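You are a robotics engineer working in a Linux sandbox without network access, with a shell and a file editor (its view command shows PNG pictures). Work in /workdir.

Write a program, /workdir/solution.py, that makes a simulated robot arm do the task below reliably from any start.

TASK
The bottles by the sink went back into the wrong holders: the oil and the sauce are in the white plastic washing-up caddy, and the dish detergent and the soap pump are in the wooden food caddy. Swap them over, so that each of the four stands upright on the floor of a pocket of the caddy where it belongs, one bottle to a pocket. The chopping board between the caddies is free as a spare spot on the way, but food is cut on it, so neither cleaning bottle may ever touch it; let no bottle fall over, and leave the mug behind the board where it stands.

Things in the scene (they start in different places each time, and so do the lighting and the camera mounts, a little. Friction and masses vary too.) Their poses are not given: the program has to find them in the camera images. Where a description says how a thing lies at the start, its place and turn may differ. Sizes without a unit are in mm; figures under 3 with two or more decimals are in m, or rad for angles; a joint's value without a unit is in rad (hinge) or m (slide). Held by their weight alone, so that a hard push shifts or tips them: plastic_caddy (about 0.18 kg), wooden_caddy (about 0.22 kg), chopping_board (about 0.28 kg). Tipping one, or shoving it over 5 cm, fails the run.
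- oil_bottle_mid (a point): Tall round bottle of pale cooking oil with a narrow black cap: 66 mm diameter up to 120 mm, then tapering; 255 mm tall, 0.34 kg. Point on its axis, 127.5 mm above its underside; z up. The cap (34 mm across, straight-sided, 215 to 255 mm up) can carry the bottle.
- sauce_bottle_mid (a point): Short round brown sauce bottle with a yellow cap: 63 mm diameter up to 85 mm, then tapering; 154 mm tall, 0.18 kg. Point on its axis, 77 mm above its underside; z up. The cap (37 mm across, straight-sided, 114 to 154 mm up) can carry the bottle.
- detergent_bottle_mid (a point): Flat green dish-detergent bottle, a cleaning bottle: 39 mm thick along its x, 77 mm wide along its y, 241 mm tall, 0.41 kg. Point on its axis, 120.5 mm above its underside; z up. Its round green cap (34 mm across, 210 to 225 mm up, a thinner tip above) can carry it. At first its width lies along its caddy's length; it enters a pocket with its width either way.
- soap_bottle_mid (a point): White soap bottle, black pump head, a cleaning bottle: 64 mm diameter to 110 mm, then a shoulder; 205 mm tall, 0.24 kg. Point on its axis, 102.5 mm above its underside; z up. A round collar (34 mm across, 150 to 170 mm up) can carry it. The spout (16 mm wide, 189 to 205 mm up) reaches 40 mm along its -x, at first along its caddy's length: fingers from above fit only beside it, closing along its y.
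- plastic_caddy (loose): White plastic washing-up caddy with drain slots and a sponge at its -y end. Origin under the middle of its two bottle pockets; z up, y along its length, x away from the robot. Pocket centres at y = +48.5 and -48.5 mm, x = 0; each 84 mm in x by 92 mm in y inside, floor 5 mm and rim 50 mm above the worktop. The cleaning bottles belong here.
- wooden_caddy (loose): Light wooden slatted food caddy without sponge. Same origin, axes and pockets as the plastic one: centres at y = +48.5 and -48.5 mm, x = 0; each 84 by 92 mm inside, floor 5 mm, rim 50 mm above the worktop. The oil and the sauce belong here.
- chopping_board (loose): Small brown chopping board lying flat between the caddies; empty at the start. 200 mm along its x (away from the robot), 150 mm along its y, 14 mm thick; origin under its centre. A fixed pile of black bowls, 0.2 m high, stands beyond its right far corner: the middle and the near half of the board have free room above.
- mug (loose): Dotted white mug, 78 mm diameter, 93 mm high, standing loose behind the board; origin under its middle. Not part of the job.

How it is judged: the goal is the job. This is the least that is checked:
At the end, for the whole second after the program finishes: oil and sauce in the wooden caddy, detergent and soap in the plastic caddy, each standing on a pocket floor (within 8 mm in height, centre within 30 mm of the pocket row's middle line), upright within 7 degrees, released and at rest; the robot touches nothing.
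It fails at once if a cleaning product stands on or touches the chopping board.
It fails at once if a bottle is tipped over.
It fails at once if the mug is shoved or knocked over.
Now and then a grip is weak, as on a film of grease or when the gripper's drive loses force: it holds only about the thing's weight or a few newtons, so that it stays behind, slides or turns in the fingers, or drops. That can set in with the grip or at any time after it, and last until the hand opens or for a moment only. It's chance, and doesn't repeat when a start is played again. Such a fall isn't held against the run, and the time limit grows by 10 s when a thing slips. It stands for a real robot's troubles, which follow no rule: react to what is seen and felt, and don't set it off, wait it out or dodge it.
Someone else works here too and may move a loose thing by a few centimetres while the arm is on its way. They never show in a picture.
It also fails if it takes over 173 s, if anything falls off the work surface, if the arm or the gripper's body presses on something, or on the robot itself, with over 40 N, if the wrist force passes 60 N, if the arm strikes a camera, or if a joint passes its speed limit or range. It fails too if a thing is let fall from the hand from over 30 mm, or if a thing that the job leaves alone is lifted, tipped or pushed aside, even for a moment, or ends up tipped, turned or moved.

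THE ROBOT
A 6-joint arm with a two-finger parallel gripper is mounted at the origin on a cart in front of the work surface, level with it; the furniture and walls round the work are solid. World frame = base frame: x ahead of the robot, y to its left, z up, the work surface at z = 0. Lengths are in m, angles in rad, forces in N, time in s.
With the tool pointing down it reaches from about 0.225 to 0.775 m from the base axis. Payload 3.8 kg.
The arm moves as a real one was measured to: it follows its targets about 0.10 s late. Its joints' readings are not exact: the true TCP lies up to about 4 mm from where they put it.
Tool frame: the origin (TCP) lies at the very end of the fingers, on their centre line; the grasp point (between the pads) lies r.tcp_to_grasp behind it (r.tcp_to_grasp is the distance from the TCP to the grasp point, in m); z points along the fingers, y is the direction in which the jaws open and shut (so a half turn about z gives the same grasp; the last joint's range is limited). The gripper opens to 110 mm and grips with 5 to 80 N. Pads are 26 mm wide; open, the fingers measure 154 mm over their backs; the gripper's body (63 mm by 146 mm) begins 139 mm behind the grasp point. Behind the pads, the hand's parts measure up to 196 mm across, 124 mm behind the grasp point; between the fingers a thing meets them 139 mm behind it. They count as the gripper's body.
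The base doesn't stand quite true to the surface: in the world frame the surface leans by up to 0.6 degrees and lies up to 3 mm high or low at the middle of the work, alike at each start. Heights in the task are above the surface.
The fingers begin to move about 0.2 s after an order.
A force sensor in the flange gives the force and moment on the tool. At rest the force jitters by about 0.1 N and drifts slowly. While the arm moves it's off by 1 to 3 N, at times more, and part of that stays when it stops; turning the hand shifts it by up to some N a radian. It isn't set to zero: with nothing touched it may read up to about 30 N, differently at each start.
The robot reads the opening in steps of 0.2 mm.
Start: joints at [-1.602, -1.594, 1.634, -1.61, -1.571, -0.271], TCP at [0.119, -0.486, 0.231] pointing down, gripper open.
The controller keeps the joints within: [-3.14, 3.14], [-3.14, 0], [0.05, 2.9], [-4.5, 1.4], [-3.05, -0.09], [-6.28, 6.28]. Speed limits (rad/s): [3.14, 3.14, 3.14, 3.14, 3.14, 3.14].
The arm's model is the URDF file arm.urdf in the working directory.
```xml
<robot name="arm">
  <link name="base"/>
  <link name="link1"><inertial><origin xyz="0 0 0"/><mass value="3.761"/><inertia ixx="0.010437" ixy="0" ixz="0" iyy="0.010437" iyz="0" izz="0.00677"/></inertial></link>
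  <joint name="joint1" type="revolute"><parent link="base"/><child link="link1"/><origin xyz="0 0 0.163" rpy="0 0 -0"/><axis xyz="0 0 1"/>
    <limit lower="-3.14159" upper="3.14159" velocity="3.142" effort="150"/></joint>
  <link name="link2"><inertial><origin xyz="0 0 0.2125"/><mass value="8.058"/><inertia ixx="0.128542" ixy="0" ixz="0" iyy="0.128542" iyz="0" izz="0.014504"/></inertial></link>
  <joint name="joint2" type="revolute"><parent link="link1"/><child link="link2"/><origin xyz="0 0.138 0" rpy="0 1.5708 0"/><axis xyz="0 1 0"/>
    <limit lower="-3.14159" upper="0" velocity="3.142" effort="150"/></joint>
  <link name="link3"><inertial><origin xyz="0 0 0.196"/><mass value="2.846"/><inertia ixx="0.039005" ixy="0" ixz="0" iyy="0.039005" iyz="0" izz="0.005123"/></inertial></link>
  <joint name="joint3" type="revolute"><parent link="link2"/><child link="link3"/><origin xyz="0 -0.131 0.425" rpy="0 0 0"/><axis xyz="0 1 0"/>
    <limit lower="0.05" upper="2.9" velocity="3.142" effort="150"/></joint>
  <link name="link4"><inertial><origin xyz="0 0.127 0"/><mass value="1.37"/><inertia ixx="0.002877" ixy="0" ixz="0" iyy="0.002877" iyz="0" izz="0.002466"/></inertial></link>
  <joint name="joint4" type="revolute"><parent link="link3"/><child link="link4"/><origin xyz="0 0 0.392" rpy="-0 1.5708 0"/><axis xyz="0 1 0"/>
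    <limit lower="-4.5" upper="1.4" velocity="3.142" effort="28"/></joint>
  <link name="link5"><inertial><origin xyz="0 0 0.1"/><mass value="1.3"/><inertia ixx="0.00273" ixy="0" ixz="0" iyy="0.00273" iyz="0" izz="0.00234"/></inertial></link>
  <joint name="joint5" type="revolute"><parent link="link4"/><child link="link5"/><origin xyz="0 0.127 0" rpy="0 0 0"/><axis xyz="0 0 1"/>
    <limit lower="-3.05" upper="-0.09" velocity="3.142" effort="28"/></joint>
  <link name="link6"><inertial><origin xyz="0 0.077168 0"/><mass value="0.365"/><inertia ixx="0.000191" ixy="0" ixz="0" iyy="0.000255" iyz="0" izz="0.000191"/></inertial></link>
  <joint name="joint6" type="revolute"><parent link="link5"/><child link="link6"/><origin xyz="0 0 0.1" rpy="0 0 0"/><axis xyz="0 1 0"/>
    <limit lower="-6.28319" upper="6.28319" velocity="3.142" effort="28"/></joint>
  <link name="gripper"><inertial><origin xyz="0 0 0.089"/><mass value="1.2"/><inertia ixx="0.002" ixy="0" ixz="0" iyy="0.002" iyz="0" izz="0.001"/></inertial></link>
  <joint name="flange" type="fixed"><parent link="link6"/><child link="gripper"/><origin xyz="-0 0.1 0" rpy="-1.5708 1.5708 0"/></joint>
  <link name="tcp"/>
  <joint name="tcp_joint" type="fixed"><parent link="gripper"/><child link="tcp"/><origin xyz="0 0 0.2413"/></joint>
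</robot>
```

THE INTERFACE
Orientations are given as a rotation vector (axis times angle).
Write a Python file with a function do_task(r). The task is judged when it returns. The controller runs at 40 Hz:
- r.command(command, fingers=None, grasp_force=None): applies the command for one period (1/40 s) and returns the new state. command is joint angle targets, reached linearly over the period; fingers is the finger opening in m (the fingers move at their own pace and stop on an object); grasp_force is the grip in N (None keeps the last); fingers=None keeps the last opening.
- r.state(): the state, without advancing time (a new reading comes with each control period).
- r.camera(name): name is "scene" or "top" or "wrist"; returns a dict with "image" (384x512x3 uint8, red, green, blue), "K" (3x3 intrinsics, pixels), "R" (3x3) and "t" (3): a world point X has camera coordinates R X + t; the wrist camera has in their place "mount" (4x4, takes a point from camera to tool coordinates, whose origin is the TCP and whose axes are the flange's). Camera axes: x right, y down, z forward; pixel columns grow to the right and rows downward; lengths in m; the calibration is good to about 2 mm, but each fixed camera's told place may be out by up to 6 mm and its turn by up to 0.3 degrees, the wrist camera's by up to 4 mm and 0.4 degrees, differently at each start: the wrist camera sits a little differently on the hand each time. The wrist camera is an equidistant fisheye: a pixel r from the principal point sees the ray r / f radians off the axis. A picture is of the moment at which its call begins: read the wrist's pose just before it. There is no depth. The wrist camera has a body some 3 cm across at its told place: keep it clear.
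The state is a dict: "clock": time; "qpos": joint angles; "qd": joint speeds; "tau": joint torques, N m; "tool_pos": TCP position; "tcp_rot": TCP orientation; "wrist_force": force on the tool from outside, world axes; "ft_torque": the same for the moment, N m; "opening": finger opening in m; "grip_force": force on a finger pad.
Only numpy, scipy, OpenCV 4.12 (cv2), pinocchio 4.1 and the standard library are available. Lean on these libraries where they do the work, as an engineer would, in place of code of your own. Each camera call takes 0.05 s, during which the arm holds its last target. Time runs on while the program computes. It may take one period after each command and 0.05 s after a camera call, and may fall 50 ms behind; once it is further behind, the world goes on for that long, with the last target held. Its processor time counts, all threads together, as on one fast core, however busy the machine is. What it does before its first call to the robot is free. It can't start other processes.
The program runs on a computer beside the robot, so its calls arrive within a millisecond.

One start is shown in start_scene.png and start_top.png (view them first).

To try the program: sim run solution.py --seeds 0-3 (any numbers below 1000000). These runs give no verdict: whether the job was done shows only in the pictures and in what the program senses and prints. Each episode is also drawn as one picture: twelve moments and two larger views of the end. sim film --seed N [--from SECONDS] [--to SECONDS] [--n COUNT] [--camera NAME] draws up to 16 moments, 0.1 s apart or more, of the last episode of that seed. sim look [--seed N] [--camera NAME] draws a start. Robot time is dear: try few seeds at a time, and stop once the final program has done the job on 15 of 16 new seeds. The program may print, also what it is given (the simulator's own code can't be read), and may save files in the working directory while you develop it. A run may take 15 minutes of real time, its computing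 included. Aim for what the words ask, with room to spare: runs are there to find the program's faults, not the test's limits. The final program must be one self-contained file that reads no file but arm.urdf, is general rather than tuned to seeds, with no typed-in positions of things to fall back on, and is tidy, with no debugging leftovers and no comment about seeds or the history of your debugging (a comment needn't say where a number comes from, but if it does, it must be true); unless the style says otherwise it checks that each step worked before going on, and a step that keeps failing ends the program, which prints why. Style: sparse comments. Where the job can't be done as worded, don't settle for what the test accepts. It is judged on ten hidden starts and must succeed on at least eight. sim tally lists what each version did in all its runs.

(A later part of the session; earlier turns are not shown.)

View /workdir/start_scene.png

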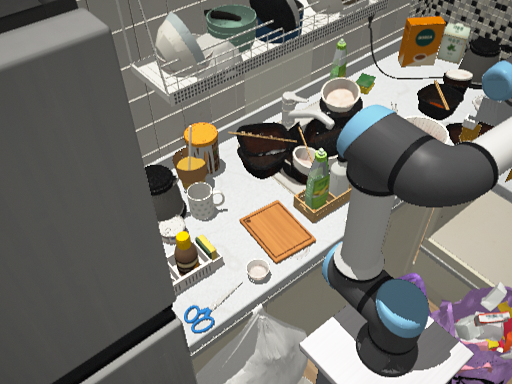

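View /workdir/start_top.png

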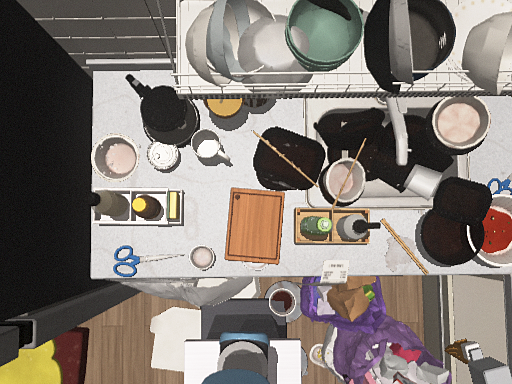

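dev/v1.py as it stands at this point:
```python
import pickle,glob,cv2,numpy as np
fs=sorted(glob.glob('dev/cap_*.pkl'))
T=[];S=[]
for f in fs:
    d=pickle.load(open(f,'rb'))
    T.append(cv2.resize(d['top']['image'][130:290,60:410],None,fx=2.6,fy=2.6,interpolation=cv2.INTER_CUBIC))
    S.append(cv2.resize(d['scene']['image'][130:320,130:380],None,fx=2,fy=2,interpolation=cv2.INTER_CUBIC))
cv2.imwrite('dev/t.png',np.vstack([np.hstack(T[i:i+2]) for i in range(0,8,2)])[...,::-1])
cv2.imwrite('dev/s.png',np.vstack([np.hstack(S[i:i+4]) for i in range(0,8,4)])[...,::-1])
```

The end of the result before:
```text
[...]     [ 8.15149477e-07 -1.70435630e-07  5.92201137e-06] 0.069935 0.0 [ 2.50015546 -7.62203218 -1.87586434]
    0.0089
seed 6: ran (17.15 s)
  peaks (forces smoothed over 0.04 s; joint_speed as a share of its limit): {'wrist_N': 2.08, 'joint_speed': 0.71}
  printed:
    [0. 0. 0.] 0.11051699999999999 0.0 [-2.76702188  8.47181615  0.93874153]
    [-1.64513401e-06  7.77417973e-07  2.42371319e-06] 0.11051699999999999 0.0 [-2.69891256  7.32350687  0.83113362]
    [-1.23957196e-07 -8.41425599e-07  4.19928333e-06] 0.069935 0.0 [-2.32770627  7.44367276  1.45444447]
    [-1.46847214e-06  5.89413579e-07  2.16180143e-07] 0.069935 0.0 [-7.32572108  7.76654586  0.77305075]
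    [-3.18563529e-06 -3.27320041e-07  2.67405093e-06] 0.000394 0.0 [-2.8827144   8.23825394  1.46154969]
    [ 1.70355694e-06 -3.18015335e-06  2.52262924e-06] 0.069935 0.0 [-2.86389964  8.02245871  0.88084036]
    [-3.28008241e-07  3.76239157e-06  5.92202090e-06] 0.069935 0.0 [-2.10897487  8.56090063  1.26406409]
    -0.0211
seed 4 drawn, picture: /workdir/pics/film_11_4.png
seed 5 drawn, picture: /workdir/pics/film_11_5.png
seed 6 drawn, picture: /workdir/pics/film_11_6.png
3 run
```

```bash
cd /workdir; cat > dev/v4.py <<'E'
import pickle,glob,cv2,numpy as np
rows=[]
for f in sorted(glob.glob('dev/w_*.pkl')):
    o,l=pickle.load(open(f,'rb'))
    rows.append(np.hstack([o[i]['wrist']['image'] for i in (2,3,4,5)]))
rows.append(np.hstack([o[i][n]['image'] for i,n in ((2,'top'),(5,'top'),(2,'scene'),(5,'scene'))]))
cv2.imwrite('dev/t.png',np.vstack(rows)[...,::-1])
E
python dev/v4.py
```

View /workdir/dev/t.png

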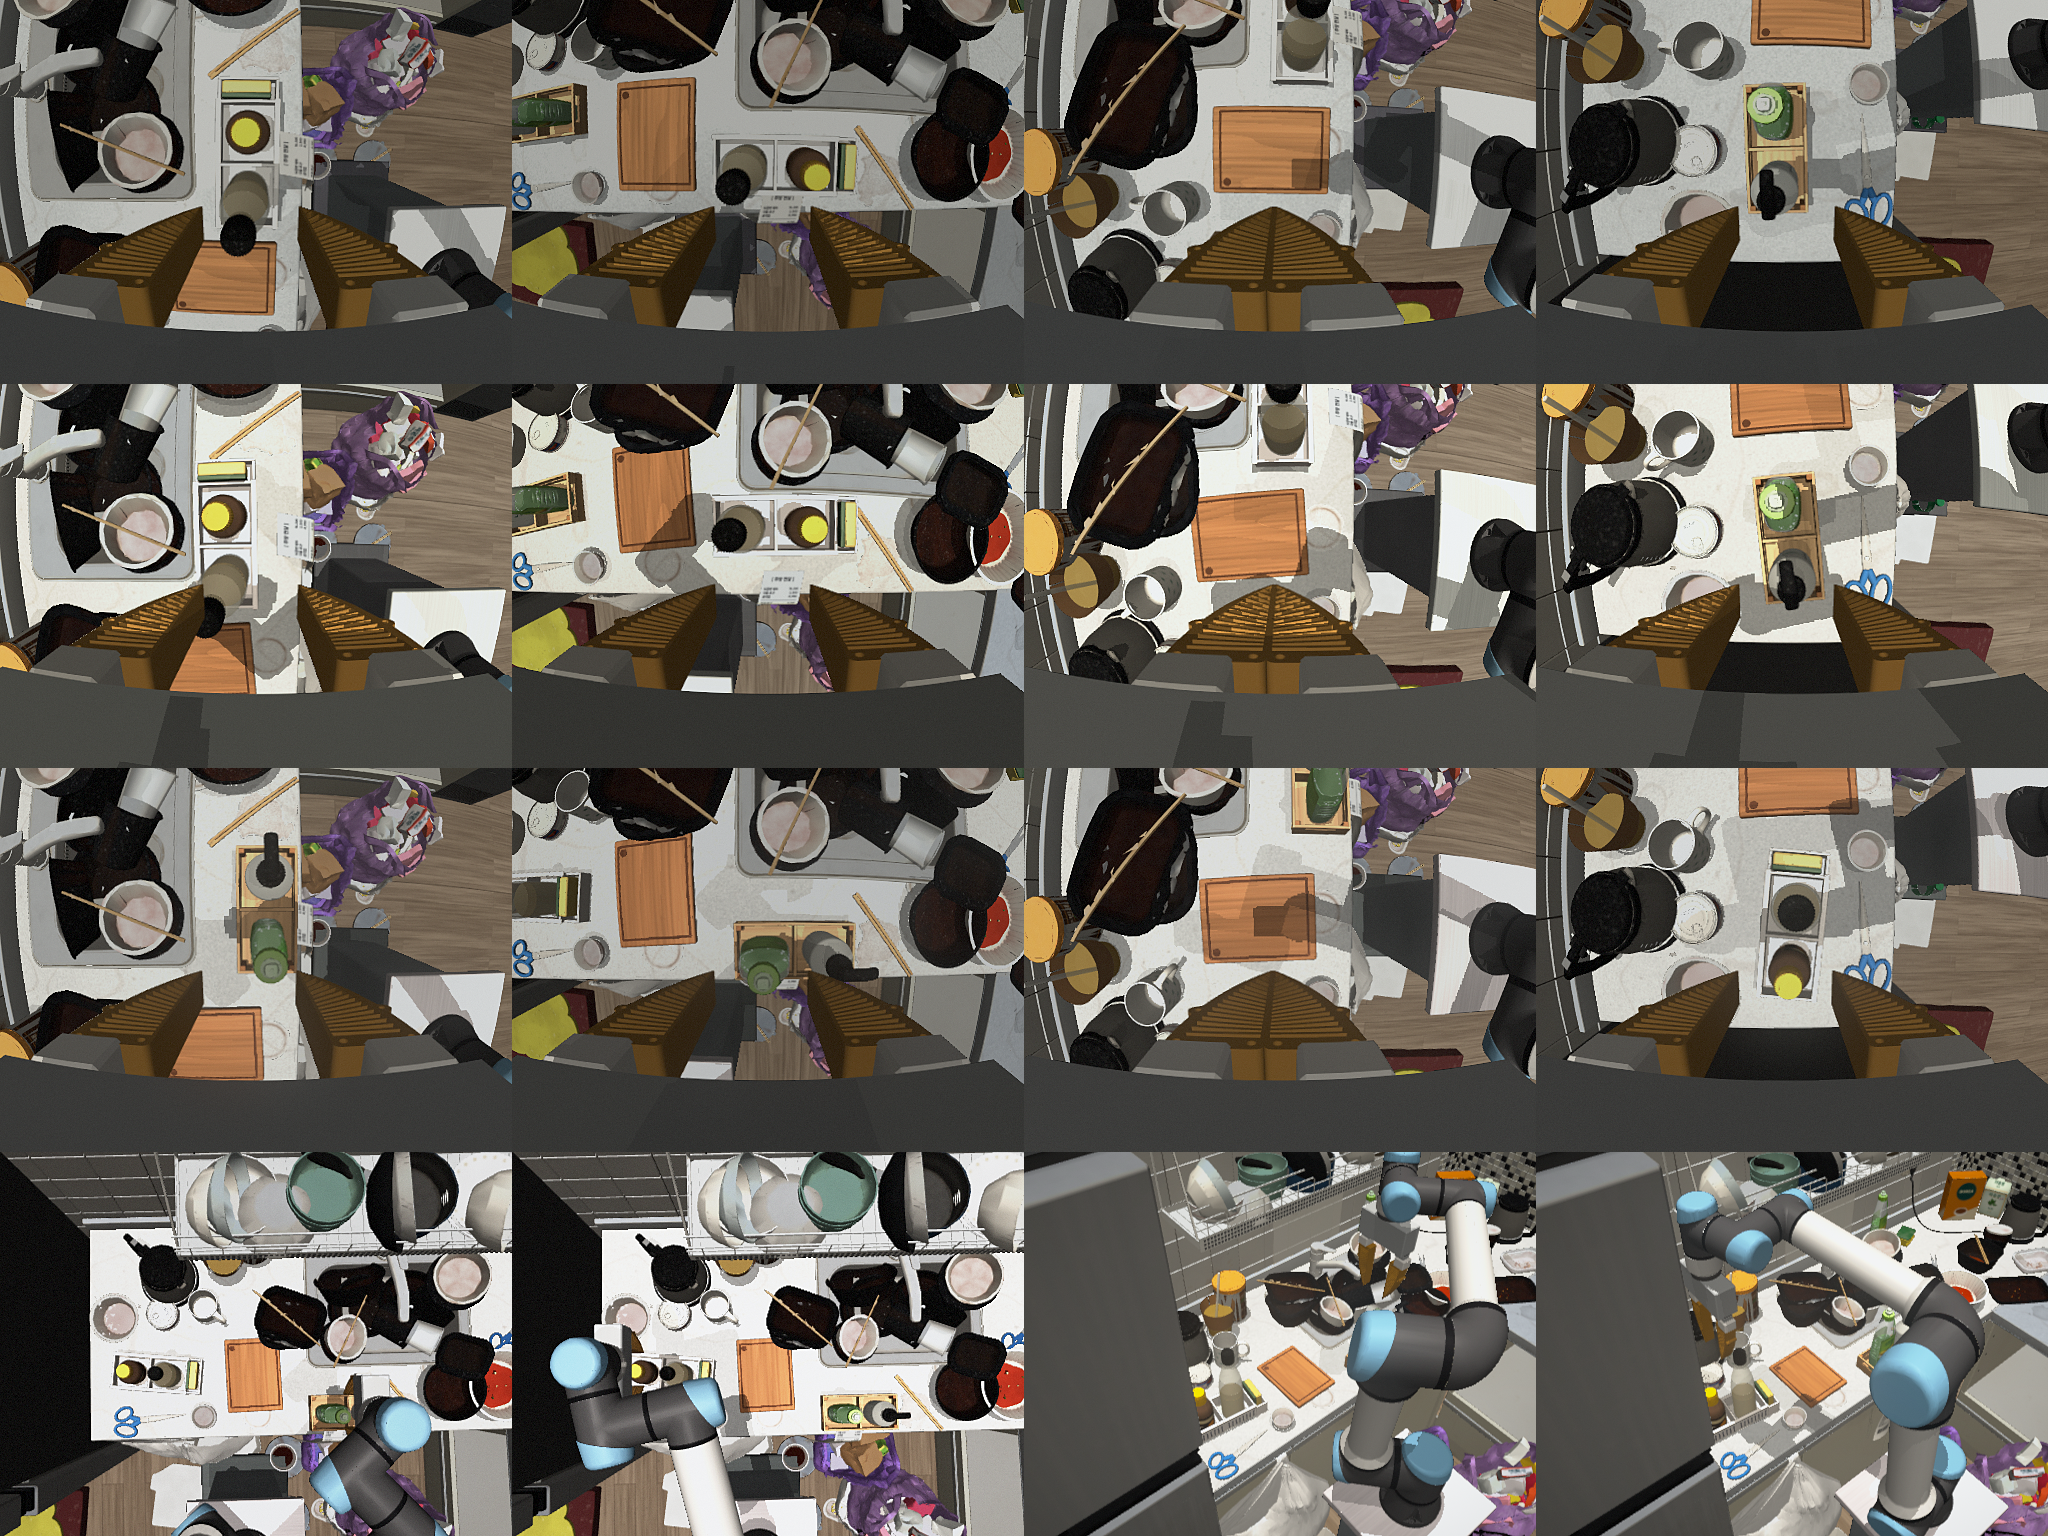

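```bash
cd /workdir; cat > dev/u.py <<'E'
import pickle,glob,cv2,numpy as np
from scipy.spatial.transform import Rotation as Ro
def cam(o,n):
    c=dict(o[n])
    if n=='wrist':
        T=np.eye(4);T[:3,:3]=Ro.from_rotvec(o['s']['tcp_rot']).as_matrix();T[:3,3]=o['s']['tool_pos']
        W=np.linalg.inv(T@c['mount']);c['R']=W[:3,:3];c['t']=W[:3,3];c['fish']=1
    return c
def proj(c,P):
    P=P@c['R'].T+c['t'];K=c['K']
    if 'fish' in c:
        r=np.hypot(P[...,0],P[...,1])+1e-12;k=np.arctan2(r,P[...,2])/r
    else:k=1/P[...,2]
    return P[...,:2]*k[...,None]*K[0,0]+K[:2,2]
def ortho(c,z,x0,x1,y0,y1,s):
    X,Y=np.meshgrid(np.arange(x1,x0,-s),np.arange(y1,y0,-s),indexing='ij')
    uv=proj(c,np.stack([X,Y,np.full_like(X,z)],-1)).astype('f4')
    return cv2.remap(c['image'],uv[...,0],uv[...,1],cv2.INTER_CUBIC)
E
cat > dev/v5.py <<'E'
exec(open('dev/u.py').read())
rows=[]
for f in sorted(glob.glob('dev/w_*.pkl')):
    o,l=pickle.load(open(f,'rb'))
    rows.append(np.hstack([ortho(cam(o[2],'wrist'),.05,.31,.49,-.39,-.09,.0003333)[:540,:900],ortho(cam(o[5],'wrist'),.05,.42,.6,.07,.37,.0003333)[:540,:900]]))
cv2.imwrite('dev/t.png',np.vstack(rows)[...,::-1])
rows=[]
for f in sorted(glob.glob('dev/w_*.pkl')):
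    o,l=pickle.load(open(f,'rb'))
    rows.append(np.hstack([cv2.resize(o[i]['wrist']['image'][170:330,160:340],None,fx=4,fy=4,interpolation=cv2.INTER_CUBIC) for i in (4,)]))
cv2.imwrite('dev/s.png',np.hstack(rows)[...,::-1])
print(proj(cam(o[4],'wrist'),o[4]['s']['tool_pos']))
E
python dev/v5.py
```

View /workdir/dev/t.png

View /workdir/dev/s.png

```text
[248.93350619 221.23855199]
```

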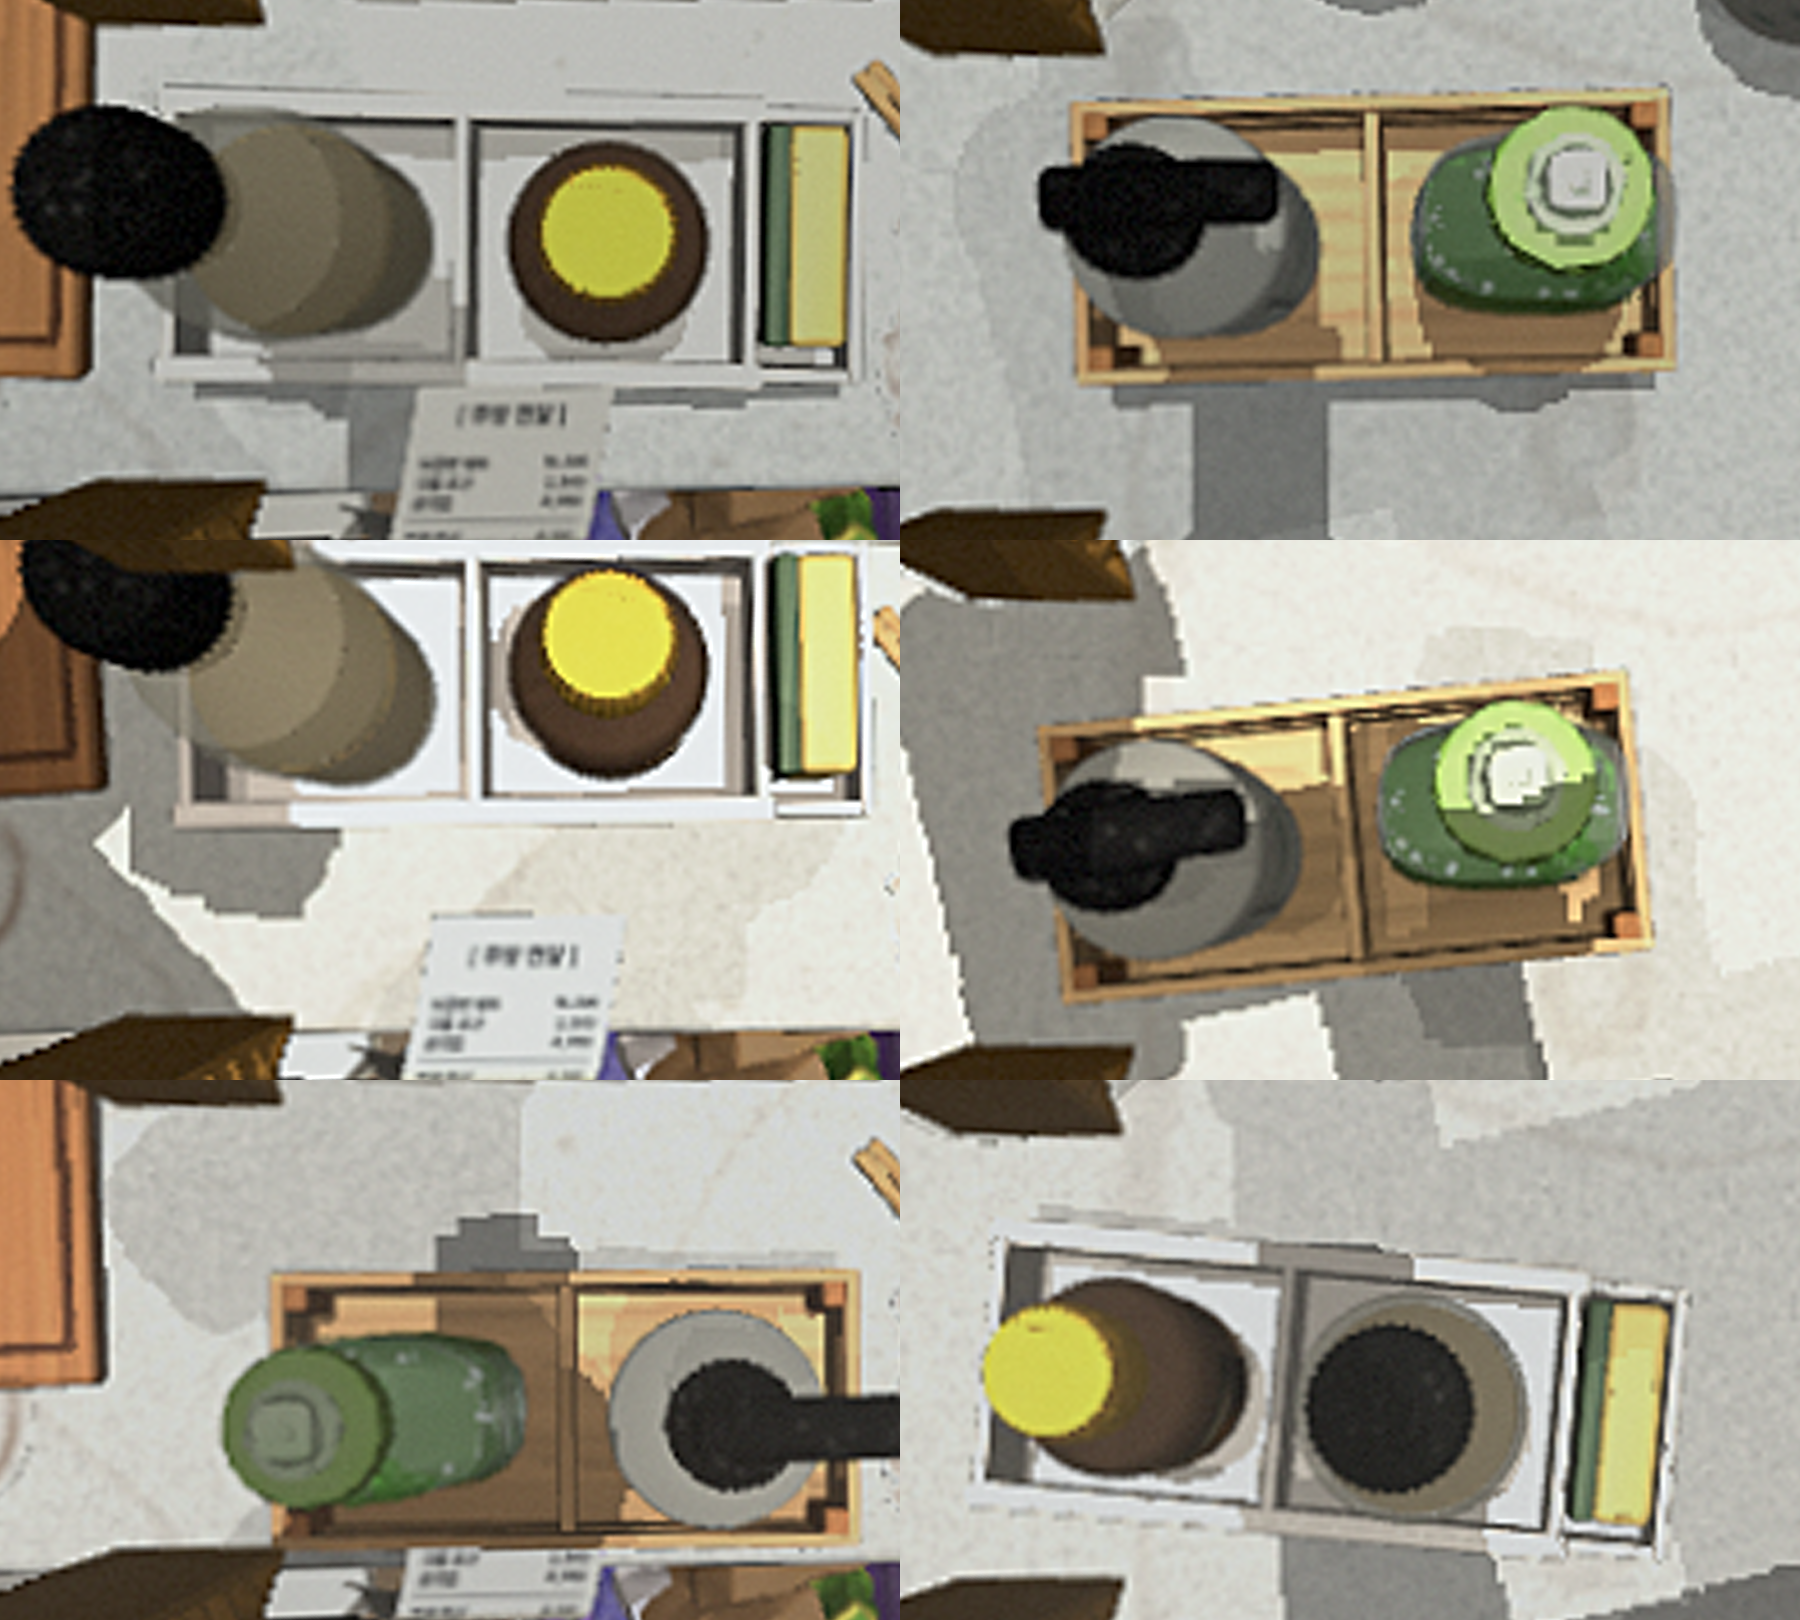

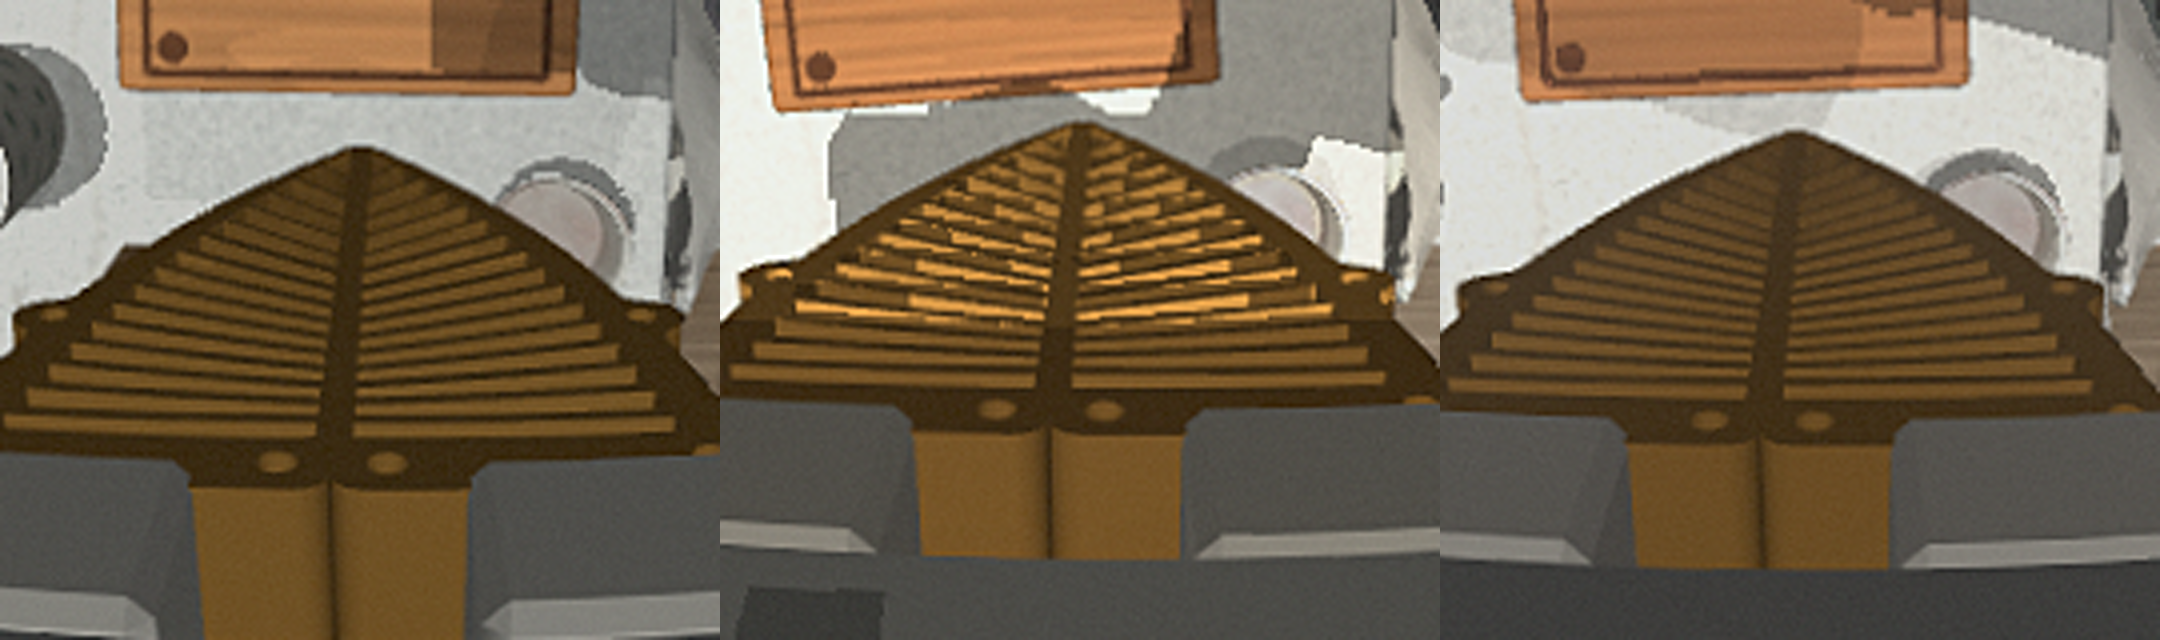

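```bash
cd /workdir; cat > dev/per.py <<'E'
from dataclasses import dataclass
import cv2, numpy as np
from numpy.lib.stride_tricks import sliding_window_view
from scipy.ndimage import map_coordinates
from scipy.optimize import minimize

FLOOR, RIM, BOARD_TOP, POCKET_Y = 0.005, 0.050, 0.014, 0.0485

def rot2(a):
    return np.array([[np.cos(a), -np.sin(a)], [np.sin(a), np.cos(a)]])

CHANNELS = {
    "light": lambda r, g, b: np.log(r + g + b),
    "dark": lambda r, g, b: -0.5 * np.log(np.clip(np.maximum(r, g), 35, 110)),
    "wood": lambda r, g, b: np.clip(np.minimum((r - b) / r, 3 * (r - g) / r), 0.1, 0.35) * 2,
    "yellow": lambda r, g, b: np.clip(np.minimum((g - b) / g, 3 * g / r - 1.9), 0.15, 0.5) * 2,
    "lime": lambda r, g, b: np.clip(np.minimum(r - b, 2 * (g - r)) / g, 0.04, 0.25) * 3,
}

def segment(channel, z, start, end):
    """Edge samples (from mm) whose channel rises towards the left of start->end."""
    start, end = np.array(start) / 1000, np.array(end) / 1000
    length = np.linalg.norm(end - start)
    points = np.linspace(start, end, int(length / 0.005) + 1)
    normal = rot2(np.pi / 2) @ (end - start) / length
    return channel, z, points, np.tile(normal, (len(points), 1))

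def rectangle(channel, z, x, y0, y1, rising_inward=True):
    corners = [(x, y0), (x, y1), (-x, y1), (-x, y0)][::1 if rising_inward else -1]
    edges = [segment(channel, z, corners[i - 1], corners[i]) for i in range(4)]
    return channel, z, np.vstack([e[2][1:-1] for e in edges]), np.vstack([e[3][1:-1] for e in edges])

def circle(channel, z, radius):
    a = np.linspace(0, 2 * np.pi, 40, endpoint=False)
    outward = np.c_[np.cos(a), np.sin(a)]
    return channel, z, radius * outward, -outward

def pockets(half_width):
    return [rectangle("light", RIM, half_width, y0, y0 + 92, False) for y0 in (-94.5, 2.5)]

MODELS = {
    "wooden": pockets(42) + [rectangle("wood", z, 47, -99.5, 99.5) for z in (0, RIM)],
    "plastic": pockets(40) + [rectangle("yellow", 0.065, 35, -127, -110)],
    "board": [rectangle("wood", BOARD_TOP, 100, -75, 75)],
}
CAPS = {"oil": ("dark", .017, .215, .255), "sauce": ("yellow", .0185, .114, .154),
        "detergent": ("lime", .017, .210, .225), "soap": ("dark", .017, .150, .170)}
def cap_model(name, base):
    ch, r, z0, z1 = CAPS[name]
    return [circle(ch, base + z0, r), circle(ch, base + z1, r)]

class View:
    def __init__(self, image, K, R, t, fisheye):
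        self.image, self.K, self.R, self.t, self.fisheye = image, K, R, t, fisheye

    def project(self, points):
        p = points @ self.R.T + self.t
        if self.fisheye:
            r = np.hypot(p[..., 0], p[..., 1]) + 1e-9
            scale = np.arctan2(r, p[..., 2]) / r
        else:
            scale = 1 / p[..., 2]
        return p[..., :2] * scale[..., None] * np.diag(self.K)[:2] + self.K[:2, 2]

    def edge_field(self, channel, z, corner, shape, step):
        x, y = corner[:, None, None] + step * np.indices(shape)
        uv = self.project(np.stack([x, y, np.full(shape, z)], -1)).astype(np.float32)
        plane = cv2.remap(self.image, uv, None, cv2.INTER_LINEAR, borderMode=cv2.BORDER_REPLICATE)
        value = CHANNELS[channel](*cv2.split(plane.astype(np.float32) + 8))
        grad = np.array(np.gradient(cv2.GaussianBlur(value, (0, 0), 1.0)))
        return grad / (np.hypot(*grad) + 0.04)

    def match(self, model, centre, reach, yaws=(0.0,), step=0.001):
        cells = np.ceil(np.broadcast_to(reach, 2) / step).astype(int)
        window = tuple(2 * cells + 1)
        turned = [[points @ rot2(a).T for a in yaws] for _, _, points, _ in model]
        pad = np.ceil(np.max([np.abs(t).max((0, 1)) for t in turned], 0) / step).astype(int) + 1
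        corner = np.asarray(centre) - (cells + pad) * step
        fields = {key: self.edge_field(*key, corner, tuple(2 * (cells + pad) + 1), step)
                  for key in {part[:2] for part in model}}
        count = sum(len(part[2]) for part in model)

        def coarse(yaw):
            total = 0
            for channel, z, points, normals in model:
                i, j = (np.rint(points @ rot2(yaw).T / step).astype(int) + pad).T
                shifts = sliding_window_view(fields[channel, z], window, axis=(1, 2))[:, i, j]
                total = total + np.tensordot((rot2(yaw) @ normals.T).astype(np.float32), shifts)
            return total

        def fine(v):
            turn, total = rot2(v[2] * 0.01), 0
            for channel, z, points, normals in model:
                at = turn @ points.T / step + (v[:2] + pad)[:, None]
                total += sum(n @ map_coordinates(f, at, order=1) for n, f in zip(turn @ normals.T, fields[channel, z]))
            return -total / count

        scores = np.array([coarse(a) for a in yaws])
        k, i, j = np.unravel_index(scores.argmax(), scores.shape)
        v = np.array([i, j, yaws[k] / 0.01])
        best = minimize(fine, v, method="Nelder-Mead", options=dict(
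            initial_simplex=v + np.vstack([np.zeros(3), 0.7 * np.eye(3)]), xatol=0.1, fatol=1e-3))
        self.scores=scores/count
        return np.r_[centre + (best.x[:2] - cells) * step, best.x[2] * 0.01], -best.fun
E
cat > dev/t1.py <<'E'
exec(open('dev/u.py').read());exec(open('dev/per.py').read())
import time
np.set_printoptions(precision=4,suppress=True)
def V(o,n):
    c=cam(o,n);return View(c['image'],c['K'],c['R'],c['t'],n=='wrist')
def second(v,d=8):
    s=v.scores.max(0).copy();i,j=np.unravel_index(s.argmax(),s.shape);s[max(0,i-d):i+d+1,max(0,j-d):j+d+1]=0;return s.max()
def survey(v):
    out={}
    for k in MODELS:
        t=time.time();p,s=v.match(MODELS[k],np.array([.47,0]),(.16,.36),np.radians(np.arange(-24,25,3) if k=='board' else np.arange(-12,13,3)),.0025)
        print(k,p,'%.2f %.2f  %.2fs'%(s,second(v),time.time()-t),end=' | ');out[k]=p
    print()
    for b,k in(('sauce','plastic'),('oil','plastic'),('detergent','wooden'),('soap','wooden')):
        p,s=v.match(cap_model(b,FLOOR),out[k][:2],(.03,.08));l=rot2(-out[k][2])@(p[:2]-out[k][:2]);out[b]=p
        print('    ',b,l,'%.2f %.2f'%(s,second(v,15)),end='')
    print();return out
if __name__=='__main__':
  for f in sorted(glob.glob('dev/cap_*.pkl')):
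    survey(V(pickle.load(open(f,'rb')),'top'))
  for f in sorted(glob.glob('dev/w_*.pkl')):
    o,l=pickle.load(open(f,'rb'));w=survey(V(o[0],'top'))
    for k,p0 in w.items():
        for i in ((1,2,3) if p0[1]<-.1 else (5,6) if p0[1]>.1 else (3,4)):
            v=V(o[i],'wrist');t=time.time()
            p,s=v.match(MODELS[k],p0[:2],.05,p0[2]+np.radians(np.arange(-10,11,2))) if k in MODELS else v.match(cap_model(k,FLOOR),p0[:2],.05)
            print('       ',k,i,(p-p0)*[1e3,1e3,57.3],'%.2f %.2f  %.2fs'%(s,second(v),time.time()-t))
E
OMP_NUM_THREADS=1 python dev/t1.py
```

```text
wooden [ 0.4312 -0.2497 -0.0822] 0.57 0.41  1.10s | plastic [0.515 0.26  0.   ] 0.50 0.42  0.27s | board [ 0.4539 -0.0121  0.101 ] 0.79 0.41  0.83s | 
     sauce [0.003  0.0393] 0.49 0.18     oil [ 0.003  -0.0568] 0.49 0.20     detergent [-0.0027  0.0469] 0.61 0.25     soap [ 0.0001 -0.0499] 0.57 0.16
wooden [ 0.4145 -0.2395 -0.0002] 0.55 0.38  0.62s | plastic [ 0.5438  0.2475 -0.0129] 0.46 0.35  0.28s | board [ 0.4678 -0.0268  0.0796] 0.77 0.40  0.66s | 
     sauce [-0.0028 -0.0517] 0.53 0.16     oil [-0.0017  0.0432] 0.43 0.16     detergent [-0.0018  0.0428] 0.66 0.19     soap [-0.0019 -0.0478] 0.55 0.17
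wooden [ 0.4067 -0.2754 -0.1114] 0.59 0.40  0.67s | plastic [ 0.5464  0.2008 -0.0934] 0.47 0.35  0.26s | board [ 0.5109 -0.057  -0.1175] 0.57 0.45  0.55s | 
     sauce [-0.0011  0.0466] 0.55 0.15     oil [-0.0015 -0.0538] 0.53 0.27     detergent [0.0006 0.0484] 0.59 0.16     soap [ 0.0047 -0.0508] 0.53 0.26
wooden [ 0.5395  0.2918 -0.0189] 0.51 0.34  0.63s | plastic [ 0.3841 -0.2515 -0.0459] 0.43 0.39  0.26s | board [ 0.5333 -0.0312 -0.25  ] 0.64 0.39  0.79s | 
     sauce [0.0047 0.0585] 0.56 0.15     oil [ 0.0049 -0.0358] 0.42 0.13     detergent [0.0031 0.0481] 0.44 0.24     soap [ 0.     -0.0523] 0.55 0.21
wooden [ 0.3733 -0.279  -0.0151] 0.50 0.37  0.61s | plastic [ 0.4982  0.2519 -0.1074] 0.46 0.36  0.26s | board [ 0.4821 -0.0291  0.024 ] 0.70 0.42  0.52s | 
     sauce [-0.0033  0.0393] 0.57 0.16     oil [-0.0037 -0.0576] 0.48 0.18     detergent [0.003 0.052] 0.52 0.25     soap [ 0.0005 -0.0422] 0.53 0.16
wooden [0.5049 0.2256 0.0923] 0.53 0.36  0.79s | plastic [ 0.445 -0.255  0.   ] 0.37 0.36  0.28s | board [ 0.5039 -0.0261  0.0653] 0.67 0.38  1.01s | 
     sauce [-0.0008 -0.0363] 0.56 0.17     oil [-0.0013  0.06  ] 0.51 0.22     detergent [ 0.0016 -0.0528] 0.35 0.27     soap [0.0003 0.0483] 0.53 0.21
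wooden [0.5246 0.2106 0.0076] 0.56 0.40  0.66s | plastic [ 0.4133 -0.2601 -0.0143] 0.44 0.36  0.29s | board [ 0.4655 -0.0372 -0.0307] 0.77 0.43  0.59s | 
     sauce [-0.0019 -0.0396] 0.58 0.08     oil [0.0004 0.058 ] 0.42 0.15     detergent [-0.0024 -0.0522] 0.61 0.22     soap [-0.0015  0.0508] 0.47 0.16
wooden [ 0.5135  0.201  -0.0608] 0.60 0.41  0.66s | plastic [ 0.4099 -0.2479 -0.0044] 0.42 0.38  0.28s | board [ 0.4962 -0.0395 -0.3788] 0.70 0.48  0.54s | 
     sauce [ 0.0006 -0.0414] 0.55 0.14     oil [-0.0003  0.06  ] 0.50 0.21     detergent [-0.0015  0.0442] 0.62 0.18     soap [ 0.0031 -0.0528] 0.65 0.30
wooden [0.5246 0.2105 0.006 ] 0.56 0.40  0.64s | plastic [ 0.4127 -0.2603 -0.0034] 0.44 0.36  0.26s | board [ 0.4656 -0.0371 -0.0304] 0.77 0.42  0.79s | 
     sauce [-0.0018 -0.0395] 0.58 0.08     oil [0.0018 0.0582] 0.43 0.15     detergent [-0.0024 -0.0523] 0.62 0.22     soap [-0.0015  0.0509] 0.48 0.16
        wooden 5 [-3.8549  1.7266  0.7064] 0.42 0.33  0.21s
        wooden 6 [-3.1523  2.5277  0.8222] 0.27 0.19  0.20s
        plastic 1 [-2.5735 17.5749 -0.2293] 0.50 0.38  0.09s
        plastic 2 [-2.7322 17.9357 -0.669 ] 0.50 0.36  0.10s
        plastic 3 [-2.4046 16.2263 -0.3733] 0.55 0.39  0.11s
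        board 3 [-4.1439  4.9926  0.8871] 0.77 0.40  0.10s
        board 4 [-2.5883  5.074   1.0042] 0.78 0.42  0.09s
        sauce 1 [-1.6918  6.3736 -1.9718] 0.69 0.25  0.02s
        sauce 2 [-1.5017  6.3927 -0.1078] 0.67 0.26  0.02s
        sauce 3 [-2.7179  4.5663  1.3658] 0.49 0.24  0.04s
        oil 1 [-3.0034  0.4971  1.3692] 0.39 0.29  0.04s
        oil 2 [-2.9962  1.2303 -0.1815] 0.39 0.27  0.02s
        oil 3 [-0.2379  0.0049 -0.0323] 0.46 0.24  0.02s
        detergent 5 [-1.8082  1.2288  0.1845] 0.65 0.28  0.04s
        detergent 6 [-0.7964  2.7756 -0.0344] 0.48 0.24  0.02s
        soap 5 [-1.8565  6.0053  0.9443] 0.47 0.25  0.01s
        soap 6 [-0.8782  4.002   0.6215] 0.39 0.27  0.01s
wooden [0.5049 0.2257 0.092 ] 0.53 0.36  0.67s | plastic [ 0.445 -0.255  0.   ] 0.37 0.37  0.25s | board [ 0.504  -0.0261  0.0652] 0.67 0.40  0.82s | 
     sauce [-0.0013 -0.0363] 0.56 0.18     oil [-0.0012  0.0601] 0.51 0.21     detergent [ 0.0016 -0.0528] 0.34 0.27     soap [0.0003 0.0482] 0.54 0.21
        wooden 5 [-3.5119 -4.3262  0.2913] 0.50 0.36  0.21s
        wooden 6 [-4.8488 -4.0112  0.2499] 0.24 0.22  0.20s
        plastic 1 [-1.6515  7.4592  0.5984] 0.59 0.46  0.09s
        plastic 2 [-1.9297  7.4407  1.241 ] 0.57 0.45  0.09s
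        plastic 3 [ 4.0624 10.9569  0.9745] 0.51 0.40  0.09s
        board 3 [ 2.2715 -1.2394  0.4197] 0.61 0.48  0.08s
        board 4 [-2.8329 -2.7913  0.4537] 0.64 0.39  0.08s
        sauce 1 [-1.7227 -2.4795 -0.8841] 0.59 0.37  0.01s
        sauce 2 [-1.7405 -2.5592 -1.2595] 0.57 0.39  0.01s
        sauce 3 [4.7479 2.5545 0.582 ] 0.54 0.44  0.02s
        oil 1 [-3.157  -8.7294  0.0996] 0.37 0.29  0.02s
        oil 2 [40.     34.      0.1964] 0.24 0.24  0.02s
        oil 3 [ 3.0039 -2.2651  0.2886] 0.48 0.14  0.02s
        detergent 5 [-1.689  -1.8131  2.4814] 0.72 0.30  0.01s
        detergent 6 [-3.1609 -1.2367  2.6859] 0.40 0.23  0.02s
        soap 5 [-4.0023 -2.6845  1.4388] 0.47 0.25  0.02s
        soap 6 [-9.1129 -5.1927  0.4981] 0.31 0.27  0.01s
wooden [ 0.3732 -0.2791 -0.0149] 0.50 0.37  0.59s | plastic [ 0.4982  0.2519 -0.1076] 0.46 0.36  0.24s | board [ 0.4824 -0.029   0.0242] 0.70 0.42  0.80s | 
     sauce [-0.0032  0.0393] 0.58 0.16     oil [-0.0037 -0.0576] 0.49 0.18     detergent [0.003 0.052] 0.52 0.26     soap [ 0.0005 -0.0422] 0.53 0.16
        wooden 1 [7.5089 1.2804 1.3091] 0.42 0.34  0.19s
        wooden 2 [7.6553 0.7423 1.2767] 0.42 0.35  0.19s
        wooden 3 [8.1812 2.6762 1.4183] 0.29 0.17  0.19s
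        plastic 5 [-0.7977 -6.561   1.0927] 0.54 0.43  0.09s
        plastic 6 [-2.3842 -6.4601  1.235 ] 0.47 0.33  0.09s
        board 3 [ 2.9933 -1.5675  1.0765] 0.63 0.51  0.11s
        board 4 [ 3.306  -1.6584  0.8424] 0.65 0.34  0.12s
        sauce 5 [ 1.5163 -2.5044 -0.1898] 0.54 0.40  0.03s
        sauce 6 [ 1.428  -0.4614 -2.2062] 0.25 0.19  0.05s
        oil 5 [ 3.2012  2.9815 -0.4361] 0.59 0.23  0.02s
        oil 6 [-1.7745  1.811  -0.3097] 0.35 0.33  0.03s
        detergent 1 [ 4.1341 -3.1535  0.3097] 0.61 0.27  0.03s
        detergent 2 [ 4.183  -4.1495  0.0988] 0.55 0.29  0.02s
        detergent 3 [ 6.2278 -2.1611 -0.137 ] 0.53 0.30  0.03s
        soap 1 [ 6.1454 -3.893  -0.1016] 0.59 0.18  0.03s
        soap 2 [ 6.2278 -3.9667  0.4091] 0.60 0.17  0.03s
        soap 3 [ 6.7995 -3.0792  0.8462] 0.43 0.20  0.03s
```

```bash
cd /workdir; cat > dev/t2.py <<'E'
__name__='x';exec(open('dev/t1.py').read())
def draw(v,items,c,S=5,H=75):
    u=v.project(np.r_[c[:2],.08]).astype(int);u=np.clip(u,[H+25,H],[511-H-25,383-H])
    im=cv2.resize(v.image[u[1]-H:u[1]+H,u[0]-H:u[0]+H],None,fx=S,fy=S,interpolation=cv2.INTER_CUBIC)
    for m,p in items:
        for ch,z,P,N in m:
            for q in (v.project(np.c_[P@rot2(p[2]).T+p[:2],np.full(len(P),z)])-u+H+.5)*S: cv2.circle(im,tuple(q.astype(int)),1,(255,0,0) if ch=='light' else (0,0,255) if z>.1 else (255,0,255),-1)
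    return im
import io,contextlib
rows=[]
for f in sorted(glob.glob('dev/w_*.pkl')):
    o,l=pickle.load(open(f,'rb'))
    with contextlib.redirect_stdout(io.StringIO()): w=survey(V(o[0],'top'))
    row=[]
    for k,bs,ii in(('plastic',('oil','sauce'),None),('wooden',('soap','detergent'),None)):
      p0=w[k]
      for i in ((2,3) if p0[1]<0 else (5,)):
        v=V(o[i],'wrist')
        it=[(MODELS[k],v.match(MODELS[k],p0[:2],.05,p0[2]+np.radians(np.arange(-10,11,2)))[0])]+[(cap_model(b,FLOOR),v.match(cap_model(b,FLOOR),w[b][:2],.02)[0]) for b in bs]
        row.append(draw(v,it,p0+[0,-.02,0],3,100))
    rows.append(np.hstack(row))
cv2.imwrite('dev/t.png',np.vstack(rows)[...,::-1])
E
OMP_NUM_THREADS=1 python dev/t2.py
```

View /workdir/dev/t.png

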